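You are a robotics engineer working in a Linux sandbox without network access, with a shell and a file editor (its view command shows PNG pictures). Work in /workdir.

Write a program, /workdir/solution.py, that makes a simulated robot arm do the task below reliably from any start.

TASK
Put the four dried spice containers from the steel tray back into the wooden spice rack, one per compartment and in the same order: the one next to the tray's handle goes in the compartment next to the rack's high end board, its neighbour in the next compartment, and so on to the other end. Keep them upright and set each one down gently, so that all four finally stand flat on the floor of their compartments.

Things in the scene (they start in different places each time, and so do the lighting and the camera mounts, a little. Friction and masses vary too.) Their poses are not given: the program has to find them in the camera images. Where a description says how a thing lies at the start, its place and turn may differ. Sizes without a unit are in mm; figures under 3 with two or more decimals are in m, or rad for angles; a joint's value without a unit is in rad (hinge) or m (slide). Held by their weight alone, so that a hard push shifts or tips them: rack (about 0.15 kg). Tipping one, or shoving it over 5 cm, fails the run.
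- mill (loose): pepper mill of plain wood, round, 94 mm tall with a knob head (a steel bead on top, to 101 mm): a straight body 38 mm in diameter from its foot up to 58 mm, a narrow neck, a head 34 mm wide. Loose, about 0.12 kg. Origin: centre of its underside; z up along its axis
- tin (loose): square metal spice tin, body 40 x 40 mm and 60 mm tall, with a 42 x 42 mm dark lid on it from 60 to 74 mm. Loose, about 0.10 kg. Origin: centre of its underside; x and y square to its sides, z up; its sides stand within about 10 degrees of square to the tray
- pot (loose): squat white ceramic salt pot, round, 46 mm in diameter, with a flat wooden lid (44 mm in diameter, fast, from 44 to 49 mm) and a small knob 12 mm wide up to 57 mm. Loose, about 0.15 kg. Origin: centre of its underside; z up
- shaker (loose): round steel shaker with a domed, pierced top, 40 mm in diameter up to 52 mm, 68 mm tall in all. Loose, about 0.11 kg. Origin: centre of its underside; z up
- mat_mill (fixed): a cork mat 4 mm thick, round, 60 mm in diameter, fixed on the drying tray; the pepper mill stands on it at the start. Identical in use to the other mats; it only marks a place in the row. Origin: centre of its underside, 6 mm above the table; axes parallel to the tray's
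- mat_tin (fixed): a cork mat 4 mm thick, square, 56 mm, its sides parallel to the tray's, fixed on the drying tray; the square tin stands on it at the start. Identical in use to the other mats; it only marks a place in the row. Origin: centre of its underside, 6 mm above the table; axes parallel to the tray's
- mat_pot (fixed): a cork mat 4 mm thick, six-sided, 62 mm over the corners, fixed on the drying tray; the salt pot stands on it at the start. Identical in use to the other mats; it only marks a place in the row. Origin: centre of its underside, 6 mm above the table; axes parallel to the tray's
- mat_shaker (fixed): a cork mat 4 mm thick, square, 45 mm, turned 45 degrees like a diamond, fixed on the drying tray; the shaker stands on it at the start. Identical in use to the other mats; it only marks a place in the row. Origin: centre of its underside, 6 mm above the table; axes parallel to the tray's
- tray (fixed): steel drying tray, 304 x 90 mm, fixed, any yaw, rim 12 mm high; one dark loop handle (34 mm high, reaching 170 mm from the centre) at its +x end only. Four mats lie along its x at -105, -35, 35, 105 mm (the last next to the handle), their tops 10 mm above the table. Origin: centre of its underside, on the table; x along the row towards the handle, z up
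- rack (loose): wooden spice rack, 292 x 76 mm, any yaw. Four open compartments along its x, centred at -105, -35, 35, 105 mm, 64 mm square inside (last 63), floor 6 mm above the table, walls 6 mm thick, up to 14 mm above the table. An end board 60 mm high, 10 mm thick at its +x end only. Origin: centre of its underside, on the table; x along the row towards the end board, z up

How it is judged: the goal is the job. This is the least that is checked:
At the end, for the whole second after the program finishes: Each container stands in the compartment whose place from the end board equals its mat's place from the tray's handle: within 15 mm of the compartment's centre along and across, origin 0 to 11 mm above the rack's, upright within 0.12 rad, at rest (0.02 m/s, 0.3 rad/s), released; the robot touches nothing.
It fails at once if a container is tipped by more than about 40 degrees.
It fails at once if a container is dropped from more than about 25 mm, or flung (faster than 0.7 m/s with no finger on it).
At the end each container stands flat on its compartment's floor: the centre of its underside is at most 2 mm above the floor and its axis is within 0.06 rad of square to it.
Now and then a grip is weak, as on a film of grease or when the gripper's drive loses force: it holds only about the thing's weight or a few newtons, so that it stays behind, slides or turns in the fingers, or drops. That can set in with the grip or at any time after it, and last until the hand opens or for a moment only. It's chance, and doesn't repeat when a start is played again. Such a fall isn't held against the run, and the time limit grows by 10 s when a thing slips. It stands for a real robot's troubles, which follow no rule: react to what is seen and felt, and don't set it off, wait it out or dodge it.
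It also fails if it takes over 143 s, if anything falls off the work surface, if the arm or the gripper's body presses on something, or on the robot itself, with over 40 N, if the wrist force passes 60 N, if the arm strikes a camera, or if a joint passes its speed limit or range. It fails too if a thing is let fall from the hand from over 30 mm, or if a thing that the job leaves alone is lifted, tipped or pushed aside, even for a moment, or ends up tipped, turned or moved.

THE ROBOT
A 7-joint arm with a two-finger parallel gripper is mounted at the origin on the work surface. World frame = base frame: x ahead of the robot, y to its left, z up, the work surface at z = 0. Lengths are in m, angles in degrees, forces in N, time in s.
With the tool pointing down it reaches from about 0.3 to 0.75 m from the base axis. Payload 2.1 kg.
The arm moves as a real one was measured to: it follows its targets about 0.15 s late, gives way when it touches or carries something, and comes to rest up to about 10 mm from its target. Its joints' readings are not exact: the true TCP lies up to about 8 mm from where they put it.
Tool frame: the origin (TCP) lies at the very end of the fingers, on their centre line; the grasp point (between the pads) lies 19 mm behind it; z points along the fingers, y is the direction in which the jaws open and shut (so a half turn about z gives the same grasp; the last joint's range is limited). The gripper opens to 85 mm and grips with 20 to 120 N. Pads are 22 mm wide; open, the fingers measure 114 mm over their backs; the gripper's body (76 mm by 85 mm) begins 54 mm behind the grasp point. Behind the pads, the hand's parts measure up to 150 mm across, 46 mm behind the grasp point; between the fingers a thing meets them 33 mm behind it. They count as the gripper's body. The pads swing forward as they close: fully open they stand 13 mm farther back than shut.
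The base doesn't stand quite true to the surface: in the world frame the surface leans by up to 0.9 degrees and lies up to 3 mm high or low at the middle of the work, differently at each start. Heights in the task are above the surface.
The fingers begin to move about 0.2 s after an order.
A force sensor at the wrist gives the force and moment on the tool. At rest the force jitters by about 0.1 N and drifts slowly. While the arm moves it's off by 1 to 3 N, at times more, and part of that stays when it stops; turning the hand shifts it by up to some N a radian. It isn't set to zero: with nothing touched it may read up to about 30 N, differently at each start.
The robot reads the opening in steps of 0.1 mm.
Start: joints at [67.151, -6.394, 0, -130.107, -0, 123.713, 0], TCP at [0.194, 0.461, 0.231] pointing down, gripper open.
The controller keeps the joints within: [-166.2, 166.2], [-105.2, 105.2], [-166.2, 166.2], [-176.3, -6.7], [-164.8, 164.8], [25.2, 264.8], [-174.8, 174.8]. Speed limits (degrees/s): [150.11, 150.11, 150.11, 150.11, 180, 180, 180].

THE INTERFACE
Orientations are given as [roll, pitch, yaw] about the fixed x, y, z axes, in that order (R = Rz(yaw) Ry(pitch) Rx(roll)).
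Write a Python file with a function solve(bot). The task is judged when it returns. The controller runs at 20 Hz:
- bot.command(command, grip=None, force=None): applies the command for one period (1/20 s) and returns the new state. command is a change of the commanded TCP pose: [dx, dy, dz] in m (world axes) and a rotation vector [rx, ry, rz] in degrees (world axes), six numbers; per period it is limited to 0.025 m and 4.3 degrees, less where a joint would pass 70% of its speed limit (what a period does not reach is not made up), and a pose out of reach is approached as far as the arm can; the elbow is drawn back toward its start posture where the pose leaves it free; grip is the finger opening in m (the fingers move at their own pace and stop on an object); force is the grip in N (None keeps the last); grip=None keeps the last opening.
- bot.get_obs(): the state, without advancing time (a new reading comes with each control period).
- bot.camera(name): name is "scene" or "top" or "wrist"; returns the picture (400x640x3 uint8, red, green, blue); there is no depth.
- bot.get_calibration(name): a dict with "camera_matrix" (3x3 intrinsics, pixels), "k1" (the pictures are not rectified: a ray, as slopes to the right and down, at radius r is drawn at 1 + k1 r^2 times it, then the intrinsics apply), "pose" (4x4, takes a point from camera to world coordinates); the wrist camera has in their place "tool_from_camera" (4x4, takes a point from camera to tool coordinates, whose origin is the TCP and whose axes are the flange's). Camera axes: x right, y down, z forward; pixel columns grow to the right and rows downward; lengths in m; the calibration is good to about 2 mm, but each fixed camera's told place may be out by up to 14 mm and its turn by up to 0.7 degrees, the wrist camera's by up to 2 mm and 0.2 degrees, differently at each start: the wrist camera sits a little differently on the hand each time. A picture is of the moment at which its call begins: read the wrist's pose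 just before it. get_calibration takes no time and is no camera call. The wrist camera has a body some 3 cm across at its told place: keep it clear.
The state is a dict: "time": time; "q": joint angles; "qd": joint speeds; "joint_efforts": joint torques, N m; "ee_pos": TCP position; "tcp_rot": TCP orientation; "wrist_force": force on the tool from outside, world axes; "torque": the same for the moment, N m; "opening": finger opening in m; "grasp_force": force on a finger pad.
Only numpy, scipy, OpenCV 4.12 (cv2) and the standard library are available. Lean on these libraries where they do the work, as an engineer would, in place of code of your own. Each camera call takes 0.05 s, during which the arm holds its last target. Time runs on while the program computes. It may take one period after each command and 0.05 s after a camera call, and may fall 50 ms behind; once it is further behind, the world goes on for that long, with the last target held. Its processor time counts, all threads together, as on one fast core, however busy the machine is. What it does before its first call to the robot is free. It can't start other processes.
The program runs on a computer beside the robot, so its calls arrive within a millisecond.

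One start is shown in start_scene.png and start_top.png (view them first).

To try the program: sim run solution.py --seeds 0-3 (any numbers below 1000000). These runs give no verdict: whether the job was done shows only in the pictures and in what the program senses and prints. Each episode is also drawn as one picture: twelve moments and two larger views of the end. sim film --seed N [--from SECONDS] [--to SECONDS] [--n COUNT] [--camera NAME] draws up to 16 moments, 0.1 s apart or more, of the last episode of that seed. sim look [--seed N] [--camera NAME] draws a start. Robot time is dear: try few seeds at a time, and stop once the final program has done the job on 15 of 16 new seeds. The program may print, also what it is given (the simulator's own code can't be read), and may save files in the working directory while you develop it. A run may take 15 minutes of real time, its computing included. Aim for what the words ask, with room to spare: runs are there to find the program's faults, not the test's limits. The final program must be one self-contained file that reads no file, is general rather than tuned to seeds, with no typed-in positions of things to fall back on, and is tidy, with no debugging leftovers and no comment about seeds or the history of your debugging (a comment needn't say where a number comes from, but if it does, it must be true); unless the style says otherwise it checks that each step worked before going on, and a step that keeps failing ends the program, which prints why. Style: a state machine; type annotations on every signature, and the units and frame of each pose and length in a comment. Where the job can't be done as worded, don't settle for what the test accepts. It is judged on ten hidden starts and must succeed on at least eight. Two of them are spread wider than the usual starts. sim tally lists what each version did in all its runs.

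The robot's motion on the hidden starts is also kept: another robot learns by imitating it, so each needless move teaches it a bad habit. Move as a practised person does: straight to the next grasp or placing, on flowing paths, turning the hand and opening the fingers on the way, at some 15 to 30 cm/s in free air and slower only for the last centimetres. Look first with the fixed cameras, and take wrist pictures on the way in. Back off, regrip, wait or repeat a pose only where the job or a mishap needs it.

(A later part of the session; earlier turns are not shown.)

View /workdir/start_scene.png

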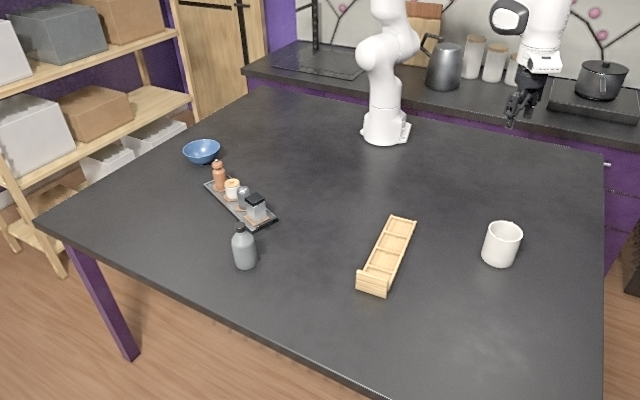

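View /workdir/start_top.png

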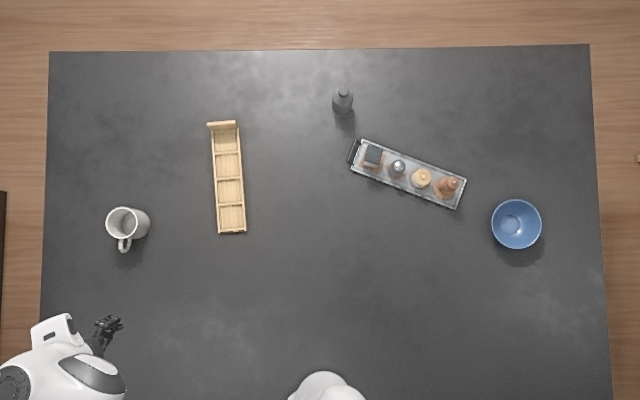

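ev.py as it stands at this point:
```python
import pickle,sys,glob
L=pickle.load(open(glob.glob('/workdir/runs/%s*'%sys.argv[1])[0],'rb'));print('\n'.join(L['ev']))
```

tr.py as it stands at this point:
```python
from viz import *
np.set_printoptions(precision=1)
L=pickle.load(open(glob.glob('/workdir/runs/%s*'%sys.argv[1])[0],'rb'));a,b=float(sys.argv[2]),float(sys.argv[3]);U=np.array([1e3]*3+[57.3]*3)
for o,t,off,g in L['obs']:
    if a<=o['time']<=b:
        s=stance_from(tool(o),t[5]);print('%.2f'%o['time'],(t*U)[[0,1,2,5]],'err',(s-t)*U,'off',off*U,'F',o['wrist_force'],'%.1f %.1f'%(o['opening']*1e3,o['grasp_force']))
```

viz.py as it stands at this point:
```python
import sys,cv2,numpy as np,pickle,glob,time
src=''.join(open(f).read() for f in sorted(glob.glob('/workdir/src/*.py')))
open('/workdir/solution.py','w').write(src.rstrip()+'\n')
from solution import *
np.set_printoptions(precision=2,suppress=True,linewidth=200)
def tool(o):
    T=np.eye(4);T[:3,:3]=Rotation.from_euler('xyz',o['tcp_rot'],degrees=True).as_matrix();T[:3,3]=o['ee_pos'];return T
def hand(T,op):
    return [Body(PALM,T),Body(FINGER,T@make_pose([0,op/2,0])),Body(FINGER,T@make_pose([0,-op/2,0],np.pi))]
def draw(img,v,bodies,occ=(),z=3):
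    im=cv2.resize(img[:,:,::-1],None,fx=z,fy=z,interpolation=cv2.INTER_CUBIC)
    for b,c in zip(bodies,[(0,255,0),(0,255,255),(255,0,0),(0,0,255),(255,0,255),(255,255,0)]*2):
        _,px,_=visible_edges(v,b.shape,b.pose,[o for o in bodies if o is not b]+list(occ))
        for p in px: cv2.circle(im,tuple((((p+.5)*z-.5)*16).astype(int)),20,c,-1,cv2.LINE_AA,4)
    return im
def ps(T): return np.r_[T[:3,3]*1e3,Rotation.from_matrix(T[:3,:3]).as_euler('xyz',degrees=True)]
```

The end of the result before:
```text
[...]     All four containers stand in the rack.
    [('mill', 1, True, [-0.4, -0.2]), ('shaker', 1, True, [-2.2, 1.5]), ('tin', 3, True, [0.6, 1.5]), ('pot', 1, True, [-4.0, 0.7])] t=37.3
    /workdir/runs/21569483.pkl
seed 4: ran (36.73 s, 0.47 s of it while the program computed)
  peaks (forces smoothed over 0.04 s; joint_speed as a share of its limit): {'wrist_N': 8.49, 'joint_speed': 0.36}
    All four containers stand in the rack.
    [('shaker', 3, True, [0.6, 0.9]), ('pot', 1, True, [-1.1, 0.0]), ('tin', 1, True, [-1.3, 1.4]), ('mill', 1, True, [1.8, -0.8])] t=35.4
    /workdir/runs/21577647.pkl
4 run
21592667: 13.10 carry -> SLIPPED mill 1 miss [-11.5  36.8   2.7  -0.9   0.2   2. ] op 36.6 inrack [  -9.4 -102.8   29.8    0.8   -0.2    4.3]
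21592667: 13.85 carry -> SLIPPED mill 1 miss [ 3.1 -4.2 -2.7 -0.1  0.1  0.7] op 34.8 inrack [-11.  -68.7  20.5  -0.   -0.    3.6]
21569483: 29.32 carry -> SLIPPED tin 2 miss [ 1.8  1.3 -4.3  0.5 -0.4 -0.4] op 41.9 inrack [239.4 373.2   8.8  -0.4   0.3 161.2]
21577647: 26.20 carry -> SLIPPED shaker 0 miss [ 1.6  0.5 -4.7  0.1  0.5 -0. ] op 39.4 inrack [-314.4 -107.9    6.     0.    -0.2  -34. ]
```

```bash
cd /workdir; w(){ python3 ev.py $1 | awk -v a=$2 -v b=$3 '$1>=a&&$1<=b' | cut -c1-170; }; w 21592667 11 20;  python3 tr.py 21592667 12.9 15.2 | sed 's/off \[[^]]*\]//'; w 21569483 29 33; w 21577647 25.9 29.5; sim film --seed 2 --from 13 --to 19 --n 16 --camera wrist
```

```text
11.20     see_grip mill None 0.60 98 [  1.2  -1.   50.  180.    0.  180. ] 8ms 
11.20 grasp -> CARRY mill 1 miss [-0.4 -0.5  3.9 -0.3 -0.6 -0.1] op 35.5 local [  1.2  -1.   50.  180.    0.  180. ]
11.65     see_slip mill False 0.63 100 [  0.9  -1.   50.6 180.    0.4 180. ] 3ms 
11.95     see_slip mill False 0.71 100 [  1.3  -1.   50.3 180.    0.1 180. ] 3ms 
12.25     see_slip mill False 0.77 99 [  1.3  -1.   50.4 180.    0.  180. ] 3ms 
12.55     see_slip mill False 0.79 99 [  1.1  -1.   50.3 180.    0.1 180. ] 3ms 
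12.85     see_slip mill False 0.79 99 [  1.1  -1.   50.3 180.    0.2 180. ] 7ms 
12.85     see_fixture rack True 0.83 214 [ 631.2 -284.3    2.6    0.5    0.4 -161. ] 20ms 
13.10 carry -> SLIPPED mill 1 miss [-11.5  36.8   2.7  -0.9   0.2   2. ] op 36.6 inrack [  -9.4 -102.8   29.8    0.8   -0.2    4.3]
13.40     see_slip mill False 0.72 99 [  1.1  -1.   53.9 180.    0.  180. ] 3ms 
13.40 slipped -> CARRY mill 1 miss [ 2.1 -6.4 -2.7 -0.3  0.3  0.6] op 34.8 local [  1.2  -1.   50.  180.    0.  180. ]
13.85     see_slip mill True 0.78 99 [  1.3  -1.   54.  180.   -0.1 180. ] 4ms 
13.85 carry -> SLIPPED mill 1 miss [ 3.1 -4.2 -2.7 -0.1  0.1  0.7] op 34.8 inrack [-11.  -68.7  20.5  -0.   -0.    3.6]
14.20     see_slip mill False 0.75 99 [  1.2  -1.   54.  180.    0.  180. ] 4ms 
14.20 slipped -> SET_DOWN mill 1 miss [ 3.7 -2.3 -2.6 -0.   0.   0.5] op 34.8 local [  1.3  -1.   54.  180.   -0.1 180. ]
15.35 set_down -> RELEASE mill 1 miss [ 0.2  0.7  8.5  0.2 -0.1 -0.1] op 34.8 inrack [-15.4 -72.8  -5.3  -0.7  -0.3   3.3]
15.70 release -> CHOOSE mill 1 miss [ 0.7  0.7  1.3  0.3 -0.2 -0.2] op 55.5 local [-50.4 -72.8   0.4  -0.5  -0.4   3.3]
15.70 choose -> APPROACH mill 1 miss [ 0.7  0.7  1.3  0.3 -0.2 -0.2] op 55.5 local [-50.4 -72.8   0.4  -0.5  -0.4   3.3]
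15.77     see_fixture rack True 0.72 205 [ 631.3 -283.2    2.4    0.5    0.5 -160.9] 18ms 
15.77     see_item mill True 0.83 122 [-50.6 -72.4  -0.   -0.5  -0.4   3.3] 11ms 
16.07     see_fixture rack True 0.74 205 [ 631.3 -283.2    2.4    0.5    0.5 -160.8] 21ms 
16.07     see_item mill True 0.83 122 [-50.7 -72.3  -0.2  -0.5  -0.4   3.3] 10ms 
16.37     see_fixture rack True 0.71 203 [ 631.3 -283.2    2.5    0.5    0.5 -160.8] 19ms 
16.37     see_item mill True 0.83 122 [-50.8 -72.3  -0.2  -0.5  -0.4   3.3] 12ms 
16.72 approach -> GRASP mill 1 miss [-0.   0.2  2.8  0.4  0.   0. ] op 62.0 local [-50.8 -72.3  -0.2  -0.5  -0.4   3.3]
17.12     see_grip mill None 0.77 102 [  0.1  -1.1  47.7 180.    0.  180. ] 4ms 
17.12 grasp -> CARRY mill 1 miss [ 0.3 -0.1  1.7  0.3  0.   0. ] op 35.9 local [  0.1  -1.1  47.7 180.    0.  180. ]
17.57     see_slip mill False 0.73 102 [ -0.2  -1.1  47.9 180.    0.2 180. ] 7ms 
17.57     see_fixture rack True 0.73 162 [ 631.6 -283.2    2.9    0.6    0.6 -160.8] 19ms 
17.87     see_slip mill False 0.76 102 [ -0.   -1.1  47.7 180.    0.  180. ] 3ms 
17.87     see_fixture rack True 0.73 212 [ 631.  -283.7    2.5    0.7    0.5 -160.8] 15ms 
18.17     see_slip mill False 0.75 102 [   0.    -1.1   47.9 -180.     0.1 -180. ] 6ms 
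18.17     see_fixture rack True 0.78 200 [ 631.6 -284.6    2.7    0.7    0.5 -160.9] 22ms 
18.47     see_slip mill False 0.71 102 [  0.2  -1.1  48.  180.   -0.1 180. ] 7ms 
18.47     see_fixture rack True 0.72 209 [ 632.1 -284.1    2.7    0.7    0.5 -160.8] 19ms 
18.77     see_slip mill False 0.69 102 [  0.3  -1.1  47.9 180.   -0.  180. ] 3ms 
18.77     see_fixture rack True 0.74 205 [ 631.9 -284.     2.1    0.7    0.4 -160.9] 19ms 
18.87 carry -> SET_DOWN mill 1 miss [ 0.6 -0.2  3.8 -0.2 -0.3  0. ] op 35.9 inrack [-0.9  1.  13.7  0.1  0.3  0. ]
19.62 set_down -> RELEASE mill 1 miss [-0.4  0.1  8.2  0.2  0.2  0.2] op 35.9 inrack [ 0.5 -0.4 -0.6 -0.2 -0.2  0.2]
19.92 release -> CHOOSE mill 1 miss [-0.3  0.1  0.8  0.2  0.2  0.3] op 49.1 local [-34.5  -0.4   6.    0.    0.    0.2]
19.92 choose -> APPROACH shaker 2 miss [-0.3  0.1  0.8  0.2  0.2  0.3] op 49.1 local [35.  0. 10.  0.  0.  0.]
12.95 [ 641.2 -169.    85.1   22.7] err [-11.2  33.1   3.3  -1.2   0.1   1.9]  F [  0.2  -5.8 -10.9] 35.5 40.0
13.00 [ 644.  -183.    85.1   22.2] err [-11.4  34.1   3.2  -1.1   0.1   1.9]  F [ -0.8  -4.  -11.8] 35.5 40.0
13.05 [ 646.8 -196.7   85.1   21.7] err [-11.8  36.1   2.8  -1.    0.1   2. ]  F [ -0.6  -1.9 -11.3] 35.5 40.0
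13.10 [ 649.5 -209.8   85.1   21.3] err [-11.5  36.8   2.7  -0.9   0.2   2. ]  F [  0.1  -1.5 -11.7] 36.6 14.9
13.15 [ 647.7 -200.9   85.1   21.9] err [-6.4 14.3  2.8 -0.9  0.1  0.9]  F [  0.5  -2.6 -10.9] 36.8 8.9
13.20 [ 647.7 -200.9   85.1   21.9] err [-3.3  0.7  2.9 -1.   0.1  0.4]  F [  0.6  -6.  -11.4] 34.8 40.0
13.25 [ 647.7 -200.9   85.1   21.9] err [-1.1 -9.3  2.1 -0.9  0.1  0.2]  F [  0.   -5.8 -10.8] 34.8 39.9
13.30 [ 647.7 -200.9   85.1   21.9] err [  0.  -13.4   0.5  -0.7   0.2   0.1]  F [ -0.8  -6.3 -11.3] 34.8 39.9
13.35 [ 647.7 -200.9   85.1   21.9] err [  0.9 -11.8  -1.3  -0.5   0.3   0.2]  F [ -0.5  -5.2 -12.7] 34.8 39.9
13.40 [ 647.7 -200.9   85.1   21.9] err [ 2.1 -6.4 -2.7 -0.3  0.3  0.6]  F [ -0.6  -3.4 -12.9] 34.8 39.9
13.50 [ 647.7 -200.9   85.1   21.9] err [ 5.1  3.3 -2.7 -0.   0.1  1.4]  F [ -0.1  -1.5 -11.7] 34.8 39.9
13.55 [ 647.7 -200.9   85.1   21.9] err [ 5.8  4.4 -2.4 -0.   0.   1.5]  F [ -0.3  -1.5 -11.6] 34.8 39.9
13.60 [ 647.7 -200.9   85.2   21.9] err [ 5.6  3.4 -2.3 -0.1  0.   1.4]  F [ -0.6  -2.7 -11.5] 34.8 39.9
13.65 [ 647.7 -200.9   85.2   21.9] err [ 5.   1.1 -2.3 -0.1  0.1  1.2]  F [ -0.3  -3.  -11.4] 34.8 39.9
13.70 [ 647.7 -200.9   85.3   21.9] err [ 4.1 -1.4 -2.4 -0.1  0.1  1. ]  F [ -0.6  -3.7 -11.7] 34.8 39.9
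13.75 [ 647.7 -200.9   85.4   21.9] err [ 3.5 -3.4 -2.5 -0.1  0.1  0.8]  F [ -0.7  -3.8 -12.1] 34.8 39.9
13.80 [ 647.7 -200.9   85.5   21.9] err [ 3.2 -4.4 -2.6 -0.1  0.1  0.7]  F [ -0.8  -3.8 -11.6] 34.8 39.9
13.85 [ 647.8 -201.2   85.6   21.9] err [ 3.1 -4.2 -2.7 -0.1  0.1  0.7]  F [ -0.5  -3.3 -11.7] 34.8 39.9
13.95 [ 647.7 -201.    85.5   21.9] err [ 3.5 -3.2 -2.6 -0.   0.   0.6]  F [ -0.5  -2.8 -11.6] 34.8 39.9
14.00 [ 647.7 -201.    85.5   21.9] err [ 3.7 -2.6 -2.6 -0.   0.   0.6]  F [ -0.7  -3.  -11.8] 34.8 39.9
14.05 [ 647.7 -201.    85.5   21.9] err [ 3.7 -2.3 -2.6 -0.   0.   0.6]  F [ -0.4  -2.8 -11.6] 34.8 39.9
14.10 [ 647.7 -201.    85.5   21.9] err [ 3.7 -2.3 -2.6 -0.   0.   0.6]  F [ -0.5  -3.2 -11.8] 34.8 39.9
14.15 [ 647.7 -201.    85.5   21.9] err [ 3.7 -2.3 -2.6 -0.   0.   0.5]  F [ -0.4  -2.9 -11.6] 34.8 39.9
14.20 [ 647.7 -201.    85.5   21.9] err [ 3.7 -2.3 -2.6 -0.   0.   0.5]  F [ -0.7  -3.2 -11.8] 34.8 39.9
14.30 [ 649.7 -201.1   80.9   22. ] err [ 1.8 -2.2  2.  -0.1 -0.1  0.3]  F [ -0.5  -3.  -11.7] 34.8 39.9
14.35 [ 651.1 -201.2   77.2   22.1] err [ 0.5 -2.   5.7 -0.2 -0.2  0.2]  F [ -0.6  -3.1 -11.7] 34.8 39.9
14.40 [ 652.  -201.3   74.3   22.2] err [-0.5 -1.8  8.5 -0.3 -0.3  0.2]  F [ -0.5  -3.3 -11.6] 34.8 39.9
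14.45 [ 652.7 -201.3   71.9   22.3] err [-1.3 -1.4 10.2 -0.3 -0.3  0.1]  F [ -0.6  -3.2 -10.9] 34.8 39.9
14.50 [ 653.1 -201.3   70.1   22.3] err [-2.2 -0.6 10.5 -0.2 -0.2  0.1]  F [ -0.5  -3.3 -10.9] 34.8 40.0
14.55 [ 653.5 -201.4   68.6   22.3] err [-3.2  0.4  9.3 -0.1 -0.1  0.1]  F [ -1.1  -2.9 -11.6] 34.8 39.9
14.60 [ 653.7 -201.4   67.3   22.4] err [-3.9  1.1  7.4  0.   0.   0.1]  F [ -1.   -2.6 -11.3] 34.8 39.9
14.65 [ 653.9 -201.4   66.1   22.4] err [-4.2  1.6  5.5  0.1  0.1  0.1]  F [ -1.   -2.4 -11.7] 34.8 39.9
14.70 [ 654.  -201.4   64.8   22.4] err [-4.   1.7  4.4  0.1  0.1  0. ]  F [ -0.6  -2.8 -11.8] 34.8 39.9
14.75 [ 654.1 -201.4   63.6   22.4] err [-3.4  1.4  4.1  0.1  0.1  0. ]  F [ -0.6  -3.  -11.8] 34.8 39.9
14.80 [ 654.1 -201.4   62.3   22.4] err [-2.6  1.1  4.6  0.1  0.1 -0. ]  F [ -0.8  -3.  -11.7] 34.8 39.9
14.85 [ 654.1 -201.4   61.1   22.4] err [-1.8  0.7  5.3  0.1  0.1 -0.1]  F [ -0.5  -3.  -11.7] 34.8 39.9
14.90 [ 654.2 -201.4   59.8   22.4] err [-1.3  0.4  5.9  0.1  0.1 -0.1]  F [ -0.5  -3.1 -11.2] 34.8 39.9
14.95 [ 654.2 -201.4   58.6   22.4] err [-1.1  0.4  6.1  0.1  0.1 -0.1]  F [ -0.9  -3.3 -11.3] 34.8 39.9
15.00 [ 654.2 -201.4   57.3   22.4] err [-1.1  0.4  5.9  0.1  0.1 -0.1]  F [ -0.9  -3.1 -11.3] 34.8 39.9
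15.05 [ 654.2 -201.4   56.1   22.4] err [-1.1  0.4  5.6  0.2  0.1 -0.1]  F [ -0.7  -3.1 -11.4] 34.8 39.9
15.10 [ 654.2 -201.4   54.8   22.4] err [-1.1  0.6  5.2  0.2  0.1 -0.1]  F [ -1.3  -2.5 -11.5] 34.8 39.9
15.15 [ 654.2 -201.4   53.6   22.4] err [-0.9  0.6  5.   0.2  0.1 -0.1]  F [ -0.7  -2.8 -11.5] 34.8 39.9
15.20 [ 654.2 -201.4   52.3   22.4] err [-0.6  0.7  5.   0.2  0.  -0.1]  F [ -0.4  -2.6 -11.7] 34.8 39.9
29.07     see_grip tin None 0.78 81 [ -0.8  -0.5  31.7 180.    0.    0. ] 3ms 
29.07 grasp -> CARRY tin 2 miss [ 1.6  0.7  1.4  0.4 -0.2 -0.3] op 41.5 local [ -0.8  -0.5  31.7 180.    0.    0. ]
29.32 carry -> SLIPPED tin 2 miss [ 1.8  1.3 -4.3  0.5 -0.4 -0.4] op 41.9 inrack [239.4 373.2   8.8  -0.4   0.3 161.2]
29.62     see_slip tin False 0.84 81 [ -1.2  -0.5  32.1 180.   -0.3   0. ] 4ms 
29.62 slipped -> SET_DOWN tin 2 miss [ 2.3  1.4 -1.2  0.6 -0.5 -0.4] op 42.0 local [ -0.8  -0.5  31.7 180.    0.    0. ]
30.27 set_down -> RELEASE tin 2 miss [ 1.3  1.  10.   0.4 -0.6  0.5] op 41.4 inrack [237.2 374.    5.2  -0.5   0.  161.7]
30.62 release -> CHOOSE tin 2 miss [ 0.6  0.5  0.5  0.4 -0.4  0.5] op 61.8 local [38.5 -1.3 10.   0.   0.   9.8]
30.62 choose -> APPROACH tin 2 miss [ 0.6  0.5  0.5  0.4 -0.4  0.5] op 61.8 local [38.5 -1.3 10.   0.   0.   9.8]
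30.62     see_fixture tray True 0.88 190 [ 571.6 -177.6    2.8   -0.9   -0.7   28.9] 20ms 
30.62     see_item tin True 0.84 117 [37.3 -2.3  8.2  0.  -0.  10.1] 11ms 
30.93     see_fixture tray True 0.87 192 [ 571.6 -177.6    2.7   -1.    -0.7   28.9] 19ms 
30.93     see_item tin True 0.89 117 [37.4 -2.3  7.8  0.  -0.   9.9] 11ms 
31.23     see_fixture tray True 0.88 194 [ 571.6 -177.6    2.7   -1.    -0.7   28.9] 23ms 
31.23     see_item tin True 0.88 117 [37.5 -2.3  7.7  0.  -0.   9.9] 8ms 
31.57 approach -> GRASP tin 2 miss [ 0.3  0.1 -0.1  0.4 -0.2 -0.1] op 66.0 local [37.5 -2.3  7.7  0.  -0.   9.9]
31.98     see_grip tin None 0.83 75 [ -0.1  -0.4  29.8 180.    0.    0. ] 4ms 
31.98 grasp -> CARRY tin 2 miss [ 0.2 -0.1 -0.1  0.3 -0.1 -0. ] op 41.4 local [ -0.1  -0.4  29.8 180.    0.    0. ]
32.42     see_slip tin False 0.87 75 [ -0.8  -0.4  30.  180.   -0.7   0. ] 0ms 
32.73     see_slip tin False 0.95 75 [ -1.   -0.4  30.4 180.   -1.    0. ] 4ms 
25.95     see_grip shaker None 0.78 32 [ -1.1  -0.7  21.9 180.    0.  180. ] 8ms 
25.95 grasp -> CARRY shaker 0 miss [ 1.7  0.4  0.7  0.2  0.5 -0.1] op 38.8 local [ -1.1  -0.7  21.9 180.    0.  180. ]
26.20 carry -> SLIPPED shaker 0 miss [ 1.6  0.5 -4.7  0.1  0.5 -0. ] op 39.4 inrack [-314.4 -107.9    6.     0.    -0.2  -34. ]
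26.50     see_slip shaker False 0.85 34 [ -1.2  -0.7  23.5 180.    0.1 180. ] 3ms 
26.50 slipped -> SET_DOWN shaker 0 miss [ 1.9  0.5 -1.9 -0.   0.5 -0. ] op 39.5 local [ -1.1  -0.7  21.9 180.    0.  180. ]
27.10 set_down -> RELEASE shaker 0 miss [-1.1 -1.   6.5 -0.1  0.3  0. ] op 39.5 inrack [-313.1 -108.2    0.8    0.3    0.   -33.9]
27.45 release -> CHOOSE shaker 0 miss [-1.  -1.7 -1.5 -0.2  0.3  0. ] op 60.1 local [-104.5   -2.1   10.    -0.     0.     0. ]
27.45 choose -> APPROACH shaker 0 miss [-1.  -1.7 -1.5 -0.2  0.3  0. ] op 60.1 local [-104.5   -2.1   10.    -0.     0.     0. ]
27.57     see_fixture tray True 0.90 184 [ 532.5  265.7    4.     0.4    0.2 -151.4] 21ms 
27.57     see_item shaker True 0.85 52 [-106.1   -1.2    9.1   -0.     0.     0. ] 8ms 
27.88     see_fixture tray True 0.90 188 [ 532.7  265.8    4.1    0.4    0.3 -151.4] 27ms 
27.88     see_item shaker True 0.87 54 [-106.3   -1.2    9.2   -0.     0.     0. ] 11ms 
28.18     see_fixture tray True 0.87 276 [ 532.8  265.1    4.6    0.4    0.3 -151.5] 23ms 
28.18     see_item shaker True 0.98 54 [-106.1   -1.2    8.3   -0.     0.     0. ] 8ms 
28.48     see_fixture tray True 0.83 298 [ 533.1  264.7    5.3    0.4    0.2 -151.5] 19ms 
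28.48     see_item shaker True 0.96 54 [-106.3   -1.3    7.8   -0.     0.     0. ] 11ms 
28.77     see_fixture tray True 0.94 292 [ 533.3  264.1    4.8    0.5    0.2 -151.5] 23ms 
28.77     see_item shaker True 0.96 54 [-106.6   -1.9    7.5   -0.     0.     0. ] 8ms 
29.07     see_fixture tray True 0.93 363 [ 533.7  264.2    3.8    0.5    0.3 -151.5] 23ms 
29.07     see_item shaker True 0.89 54 [-106.6   -2.     7.5   -0.     0.     0. ] 7ms 
29.38     see_fixture tray True 0.94 377 [ 533.7  264.1    4.     0.4    0.3 -151.5] 36ms 
29.38     see_item shaker True 0.85 54 [-106.3   -2.     7.6   -0.     0.     0. ] 9ms 
picture: /workdir/pics/part_0_2.png
```

View /workdir/pics/part_0_2.png

```bash
cd /workdir; python3 tr.py 21577647 25.9 30.6 | sed 's/off \[[^]]*\]//' | awk 'NR%2==0';python3 tr.py 21569483 29.2 30.7 | sed 's/off \[[^]]*\]//';  python3 ev.py 21554876 | grep -E "^[0-9.]+ (grasp|carry|set_down)" | cut -c1-170; python3 - <<'E'
from viz import *
for r in ['21554876','21592667','21569483','21577647']:
    L=pickle.load(open(f'runs/{r}.pkl','rb'));P=np.array([o['ee_pos'] for o,*_ in L['obs']]);T=np.array([o['time'] for o,*_ in L['obs']])
    v=np.linalg.norm(np.diff(P,axis=0),axis=1)/np.diff(T);print(r,np.percentile(v,[25,50,75,95,100]),np.sort(np.diff(T))[-4:])
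E
```

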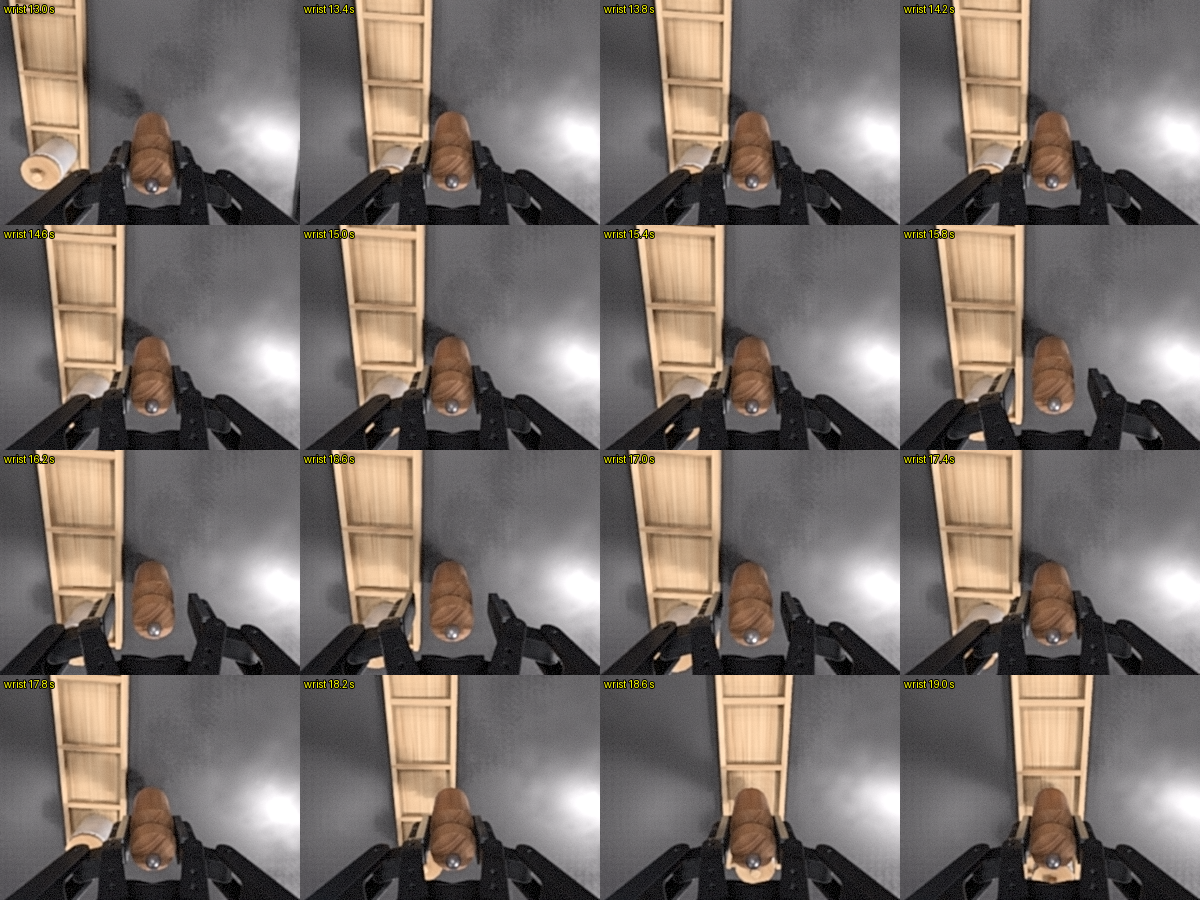

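```text
25.95 [624.4 317.5  36.2  28.5] err [ 1.7  0.4  0.7  0.2  0.5 -0.1]  F [-7.6  0.2 -2. ] 38.8 40.5
26.10 [624.4 317.5  37.   28.5] err [ 1.6  0.5 -0.2  0.1  0.5 -0. ]  F [-8.8  0.4 -1.9] 38.8 40.7
26.20 [624.4 317.5  41.4  28.5] err [ 1.6  0.5 -4.7  0.1  0.5 -0. ]  F [-8.7  0.2 -2.9] 39.4 13.0
26.30 [624.4 317.5  38.8  28.5] err [ 1.6  0.4 -2.   0.1  0.5 -0. ]  F [-8.7  0.3 -2.7] 39.5 2.7
26.40 [624.4 317.5  38.8  28.5] err [ 1.9  0.5 -1.9  0.   0.5 -0. ]  F [-9.2  0.1 -2.7] 39.5 2.5
26.50 [624.4 317.5  38.8  28.5] err [ 1.9  0.5 -1.9 -0.   0.5 -0. ]  F [-9.1  0.3 -2.8] 39.5 2.5
26.65 [625.3 317.7  36.3  28.5] err [ 1.1  0.2  0.6 -0.1  0.5 -0. ]  F [-9.   0.3 -2.8] 39.5 2.5
26.75 [625.7 317.8  33.8  28.5] err [ 1.   0.   3.1 -0.1  0.4 -0. ]  F [-9.   0.4 -2.3] 39.5 2.5
26.85 [625.9 317.9  31.3  28.5] err [ 0.7 -0.1  4.9 -0.1  0.3  0. ]  F [-8.8  0.7 -2.2] 39.5 2.6
26.95 [626.1 317.9  28.8  28.5] err [-0.1 -0.4  5.8 -0.1  0.3  0. ]  F [-8.9  0.5 -2.1] 39.5 2.6
27.05 [626.1 317.9  26.3  28.5] err [-0.9 -0.9  6.3 -0.1  0.3  0. ]  F [-9.1  0.6 -2. ] 39.5 2.5
27.15 [626.1 317.9  30.6  28.5] err [-1.1 -1.  -0.1 -0.1  0.3  0. ]  F [-9.2  0.9 -2.1] 39.5 2.5
27.25 [626.1 317.9  30.6  28.5] err [-1.4 -1.1 -1.6 -0.2  0.3  0. ]  F [-8.8  0.4 -3. ] 39.5 2.4
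27.35 [626.1 317.9  30.6  28.5] err [-1.2 -1.3 -1.5 -0.2  0.3  0. ]  F [-8.5  0.2 -2.1] 45.4 0.0
27.45 [626.1 317.9  30.6  28.5] err [-1.  -1.7 -1.5 -0.2  0.3  0. ]  F [-8.6 -0.  -2.4] 60.1 0.0
27.68 [626.1 317.9  33.8  28.5] err [-1.  -1.6 -4.8 -0.2  0.3  0. ]  F [-8.8  0.1 -2.4] 64.0 0.0
27.77 [626.1 317.9  43.8  28.5] err [ -0.6  -1.1 -14.2  -0.2   0.2   0.1]  F [-9.  -0.2 -3.1] 64.0 0.0
27.88 [626.1 317.9  60.7  28.5] err [  2.    0.2 -26.8  -0.3  -0.1   0. ]  F [-9.2  0.  -3.3] 64.0 0.0
28.02 [626.1 317.9  86.9  28.6] err [  5.2   1.6 -32.4  -0.3  -0.4  -0. ]  F [-8.8  0.5 -4. ] 64.0 0.0
28.12 [626.1 317.9  96.4  29.1] err [  5.1   1.5 -21.9  -0.4  -0.3  -0.6]  F [-7.9  0.8 -2.3] 64.0 0.0
28.27 [626.  317.9  99.2  31.9] err [ 2.8  0.5  0.1 -0.5 -0.2 -3.3]  F [-8.4 -0.4 -0.5] 64.0 0.0
28.38 [626.  317.8  99.1  35.3] err [ 0.8 -0.2  2.2 -0.5  0.  -6. ]  F [-8.3 -0.1 -1.6] 64.0 0.0
28.48 [625.9 317.7  98.9  40. ] err [-2.3 -1.7 -1.2 -0.4  0.5 -8.3]  F [-9.1  0.2 -3.3] 64.0 0.0
28.62 [625.8 317.4  98.5  48.8] err [ -2.9  -1.5  -1.4  -0.3   0.6 -11.9]  F [-8.5 -0.1 -2.3] 64.0 0.0
28.73 [625.8 317.2  98.3  54.9] err [ -3.1  -0.8  -1.2  -0.3   0.6 -12.7]  F [-8.7 -0.7 -1.8] 64.0 0.0
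28.88 [625.7 316.9  98.   62.2] err [ -2.8  -0.8  -0.7  -0.    0.6 -10.5]  F [-8.4  0.2 -2.3] 64.0 0.0
28.98 [625.8 316.9  97.1  65.5] err [-2.1 -1.7  0.5  0.1  0.5 -8.8]  F [-8.9 -0.3 -2.9] 64.0 0.0
29.07 [625.8 316.8  94.5  67.5] err [-1.  -1.4  3.5  0.1  0.3 -6. ]  F [-8.6 -0.5 -2.2] 64.0 0.0
29.23 [625.9 316.8  85.2  68.5] err [ 0.5  0.5 11.7 -0.2 -0.3 -2.7]  F [-8.9 -0.9 -2.1] 64.0 0.0
29.32 [626.1 316.9  74.5  68.5] err [-0.7  0.2 17.8 -0.2 -0.2 -1.2]  F [-9.2 -1.5 -1.6] 64.0 0.0
29.48 [626.1 316.9  56.   68.5] err [-2.4  0.3 20.5 -0.1 -0.2 -0.3]  F [-8.3 -0.5 -2.3] 64.0 0.0
29.57 [626.  316.9  45.5  68.5] err [-2.1  0.9 19.1 -0.  -0.2 -0.1]  F [-8.5 -1.3 -2.2] 64.0 0.0
29.68 [625.9 316.8  38.4  68.5] err [-2.   1.1 13.7  0.  -0.3  0.1]  F [-7.6 -0.4 -2.9] 64.0 0.0
29.77 [625.9 316.8  34.6  68.5] err [-1.6  0.6  7.   0.1 -0.3  0.1]  F [-8.2 -1.4 -2.9] 64.0 0.0
29.88 [625.9 316.8  33.2  68.5] err [-1.1 -0.2  2.7  0.  -0.4  0.2]  F [-8.1 -1.  -2.8] 64.0 0.0
29.98 [625.9 316.8  33.2  68.5] err [-1.  -0.7  1.8  0.  -0.3  0.2]  F [-8.5 -1.  -2.4] 64.0 0.0
30.07 [625.9 316.8  33.2  68.5] err [-0.3 -0.4  2.5 -0.  -0.4  0.2]  F [-8.4 -0.7 -2.5] 64.0 0.0
30.18 [625.9 316.8  33.2  68.5] err [-0.1 -0.5  2.7 -0.1 -0.4  0.2]  F [-8.5 -0.6 -2.6] 50.8 0.0
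30.27 [625.9 316.8  33.2  68.5] err [ 0.3 -0.6  3.  -0.1 -0.4  0.2]  F [-8.4 -0.2 -2.1] 38.8 40.7
30.43 [625.9 316.8  34.1  68.5] err [ 0.7 -0.5  2.1 -0.2 -0.4  0.3]  F [-8.  -0.6 -2.7] 38.8 40.8
30.52 [625.9 316.8  39.7  68.5] err [ 0.7 -0.5 -3.5 -0.2 -0.3  0.3]  F [-8.8 -0.8 -1.3] 38.8 40.9
29.23 [ 602.4 -163.4   44.7   38.7] err [ 1.8  1.3  0.6  0.5 -0.3 -0.3]  F [ 3.5 -0.3 -0.1] 41.5 40.7
29.27 [ 602.4 -163.4   46.4   38.7] err [ 1.8  1.3 -1.2  0.5 -0.3 -0.3]  F [ 3.6 -0.5  0.4] 41.5 40.9
29.32 [ 602.4 -163.4   49.5   38.7] err [ 1.8  1.3 -4.3  0.5 -0.4 -0.4]  F [ 3.8 -0.3  0.2] 41.9 12.2
29.38 [ 602.4 -163.4   46.6   38.7] err [ 1.8  1.2 -1.5  0.5 -0.4 -0.4]  F [ 3.6 -0.3  0.1] 42.0 3.1
29.43 [ 602.4 -163.4   46.6   38.7] err [ 1.9  1.2 -1.3  0.5 -0.4 -0.4]  F [ 3.5 -0.2 -0. ] 42.0 2.3
29.48 [ 602.4 -163.4   46.6   38.7] err [ 2.1  1.3 -1.2  0.5 -0.4 -0.4]  F [ 3.4 -0.2 -0. ] 42.0 2.0
29.52 [ 602.4 -163.4   46.6   38.7] err [ 2.2  1.3 -1.2  0.5 -0.5 -0.4]  F [ 3.4 -0.3  0. ] 42.0 1.9
29.57 [ 602.4 -163.4   46.6   38.7] err [ 2.3  1.4 -1.2  0.6 -0.5 -0.4]  F [ 3.3 -0.2  0.3] 42.0 2.0
29.62 [ 602.4 -163.4   46.6   38.7] err [ 2.3  1.4 -1.2  0.6 -0.5 -0.4]  F [ 3.5 -0.4  0.1] 42.0 2.2
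29.73 [ 603.1 -162.9   45.4   38.6] err [ 1.6  1.  -0.1  0.6 -0.6 -0.3]  F [ 3.4 -0.3  0.3] 42.0 2.6
29.77 [ 603.6 -162.5   44.1   38.5] err [ 1.1  0.6  1.2  0.7 -0.6 -0.2]  F [ 3.5 -0.4  0.3] 42.0 2.3
29.82 [ 603.9 -162.3   42.9   38.4] err [ 0.9  0.5  2.4  0.7 -0.6 -0.1]  F [ 3.4 -0.5  0. ] 42.0 2.2
29.88 [ 604.2 -162.1   41.6   38.3] err [ 0.7  0.5  3.7  0.6 -0.6  0. ]  F [ 3.6 -0.6  0.2] 42.0 2.2
29.93 [ 604.3 -161.9   40.4   38.3] err [ 0.7  0.8  4.9  0.6 -0.6  0.1]  F [ 4.  -0.8  0.3] 42.0 2.2
29.98 [ 604.5 -161.8   39.1   38.3] err [ 0.7  1.   6.   0.6 -0.6  0.2]  F [ 3.6 -0.7  0.7] 42.0 2.1
30.02 [ 604.5 -161.8   37.9   38.3] err [ 0.8  1.2  6.8  0.6 -0.6  0.3]  F [ 3.7 -0.4  0.9] 42.0 1.8
30.07 [ 604.6 -161.7   36.6   38.3] err [ 0.8  1.2  7.2  0.6 -0.6  0.4]  F [ 3.7 -0.3  0.5] 42.0 1.3
30.12 [ 604.6 -161.7   35.4   38.3] err [ 0.7  1.1  7.1  0.5 -0.6  0.5]  F [ 4.1 -0.6  0.7] 42.0 1.1
30.18 [ 604.7 -161.7   34.1   38.3] err [ 0.9  1.   7.5  0.5 -0.6  0.5]  F [ 3.1 -0.3  2. ] 41.4 40.5
30.23 [ 604.7 -161.7   32.9   38.3] err [ 1.3  1.   8.8  0.4 -0.6  0.6]  F [ 2.2 -0.   6.4] 41.4 40.7
30.27 [ 604.7 -161.7   31.6   38.2] err [ 1.3  1.  10.   0.4 -0.6  0.6]  F [2.1 0.5 6.7] 41.4 40.7
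30.32 [ 604.7 -161.7   40.6   38.2] err [ 1.3  1.   1.   0.4 -0.6  0.5]  F [2.2 0.4 7.7] 41.4 40.7
30.38 [ 604.7 -161.7   40.6   38.2] err [ 1.2  1.   0.9  0.4 -0.6  0.5]  F [2.2 0.6 8.8] 41.4 40.8
30.43 [ 604.7 -161.7   40.6   38.2] err [ 1.3  0.9  1.   0.4 -0.6  0.5]  F [2.2 0.5 7.1] 41.4 40.7
30.48 [ 604.7 -161.7   40.6   38.2] err [ 1.3  1.   1.   0.4 -0.5  0.5]  F [2.2 0.4 6.5] 41.4 40.7
30.52 [ 604.7 -161.7   40.6   38.2] err [ 1.1  0.9  0.8  0.4 -0.5  0.5]  F [ 3.6 -0.3 -0.1] 47.3 0.0
30.57 [ 604.7 -161.7   40.6   38.2] err [ 0.7  0.8  0.6  0.4 -0.4  0.5]  F [ 3.6 -0.4  0.2] 54.5 0.0
30.62 [ 604.7 -161.7   40.6   38.2] err [ 0.6  0.5  0.5  0.4 -0.4  0.5]  F [ 3.7 -0.4  0.5] 61.8 0.0
4.43 grasp -> CARRY pot 3 miss [ 2.5 -1.2  0.9 -0.1  0.3  0.3] op 44.6 local [ -3.4   1.   18.1 180.    0.  180. ]
7.08 carry -> SET_DOWN pot 3 miss [-1.2 -1.4  7.1 -0.5  0.8 -0.3] op 44.6 inrack [  0.   -2.3  17.5   0.5  -0.8 179.7]
7.73 set_down -> RELEASE pot 3 miss [ 0.7 -0.2  7.5 -0.3  0.3  0. ] op 44.6 inrack [   0.6    0.1    1.6    0.3   -0.3 -180. ]
11.18 grasp -> CARRY mill 1 miss [ 1.2 -0.1  1.3 -0.2  0.3  0. ] op 35.8 local [ -1.    0.9  47.6 180.    0.  180. ]
13.68 carry -> SET_DOWN mill 1 miss [-6.1  0.  13.7  0.3 -0.8 -0.3] op 35.8 inrack [ -6.   -3.2  22.8  -0.3   0.8 179.7]
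14.43 set_down -> RELEASE mill 1 miss [ 0.4 -0.6 10.3  0.2 -0.5 -0.3] op 35.8 inrack [  1.   -0.1   0.6  -0.2   0.5 179.7]
18.13 grasp -> CARRY shaker 2 miss [1.4 0.2 2.6 0.1 0.3 0.2] op 38.8 local [ -0.6   0.6  24.  180.    0.  180. ]
20.58 carry -> SET_DOWN shaker 2 miss [-0.6  0.6  7.4  0.3 -0.2 -0.4] op 38.8 inrack [ -0.7   0.1  16.5  -0.3   0.3 179.6]
21.33 set_down -> RELEASE shaker 2 miss [ 1.  -0.4 10.2  0.2 -0.2 -0.4] op 38.8 inrack [  1.1   0.3   0.6  -0.2   0.2 179.6]
25.13 grasp -> CARRY tin 0 miss [ 1.7 -0.   0.3  0.1  0.6 -0.1] op 41.5 local [ -1.5   0.5  30.4 180.    0.  180. ]
28.38 carry -> SET_DOWN tin 0 miss [-0.5  0.2  7.6  0.3 -0.4 -0.6] op 41.5 inrack [ -0.   -0.6  16.8  -0.3   0.4 179.4]
29.08 set_down -> RELEASE tin 0 miss [ 0.9  0.   8.1  0.2 -0.3  0.1] op 41.5 inrack [   0.9    0.6   -0.2   -0.2    0.3 -179.9]
21554876 [0.02 0.12 0.24 0.29 0.4 ] [0.1 0.1 0.1 0.1]
21592667 [0.01 0.09 0.23 0.3  0.37] [0.1  0.1  0.1  0.17]
21569483 [0.02 0.12 0.26 0.29 0.35] [0.1 0.1 0.1 0.1]
21577647 [0.02 0.07 0.22 0.29 0.4 ] [0.1  0.1  0.1  0.12]
```

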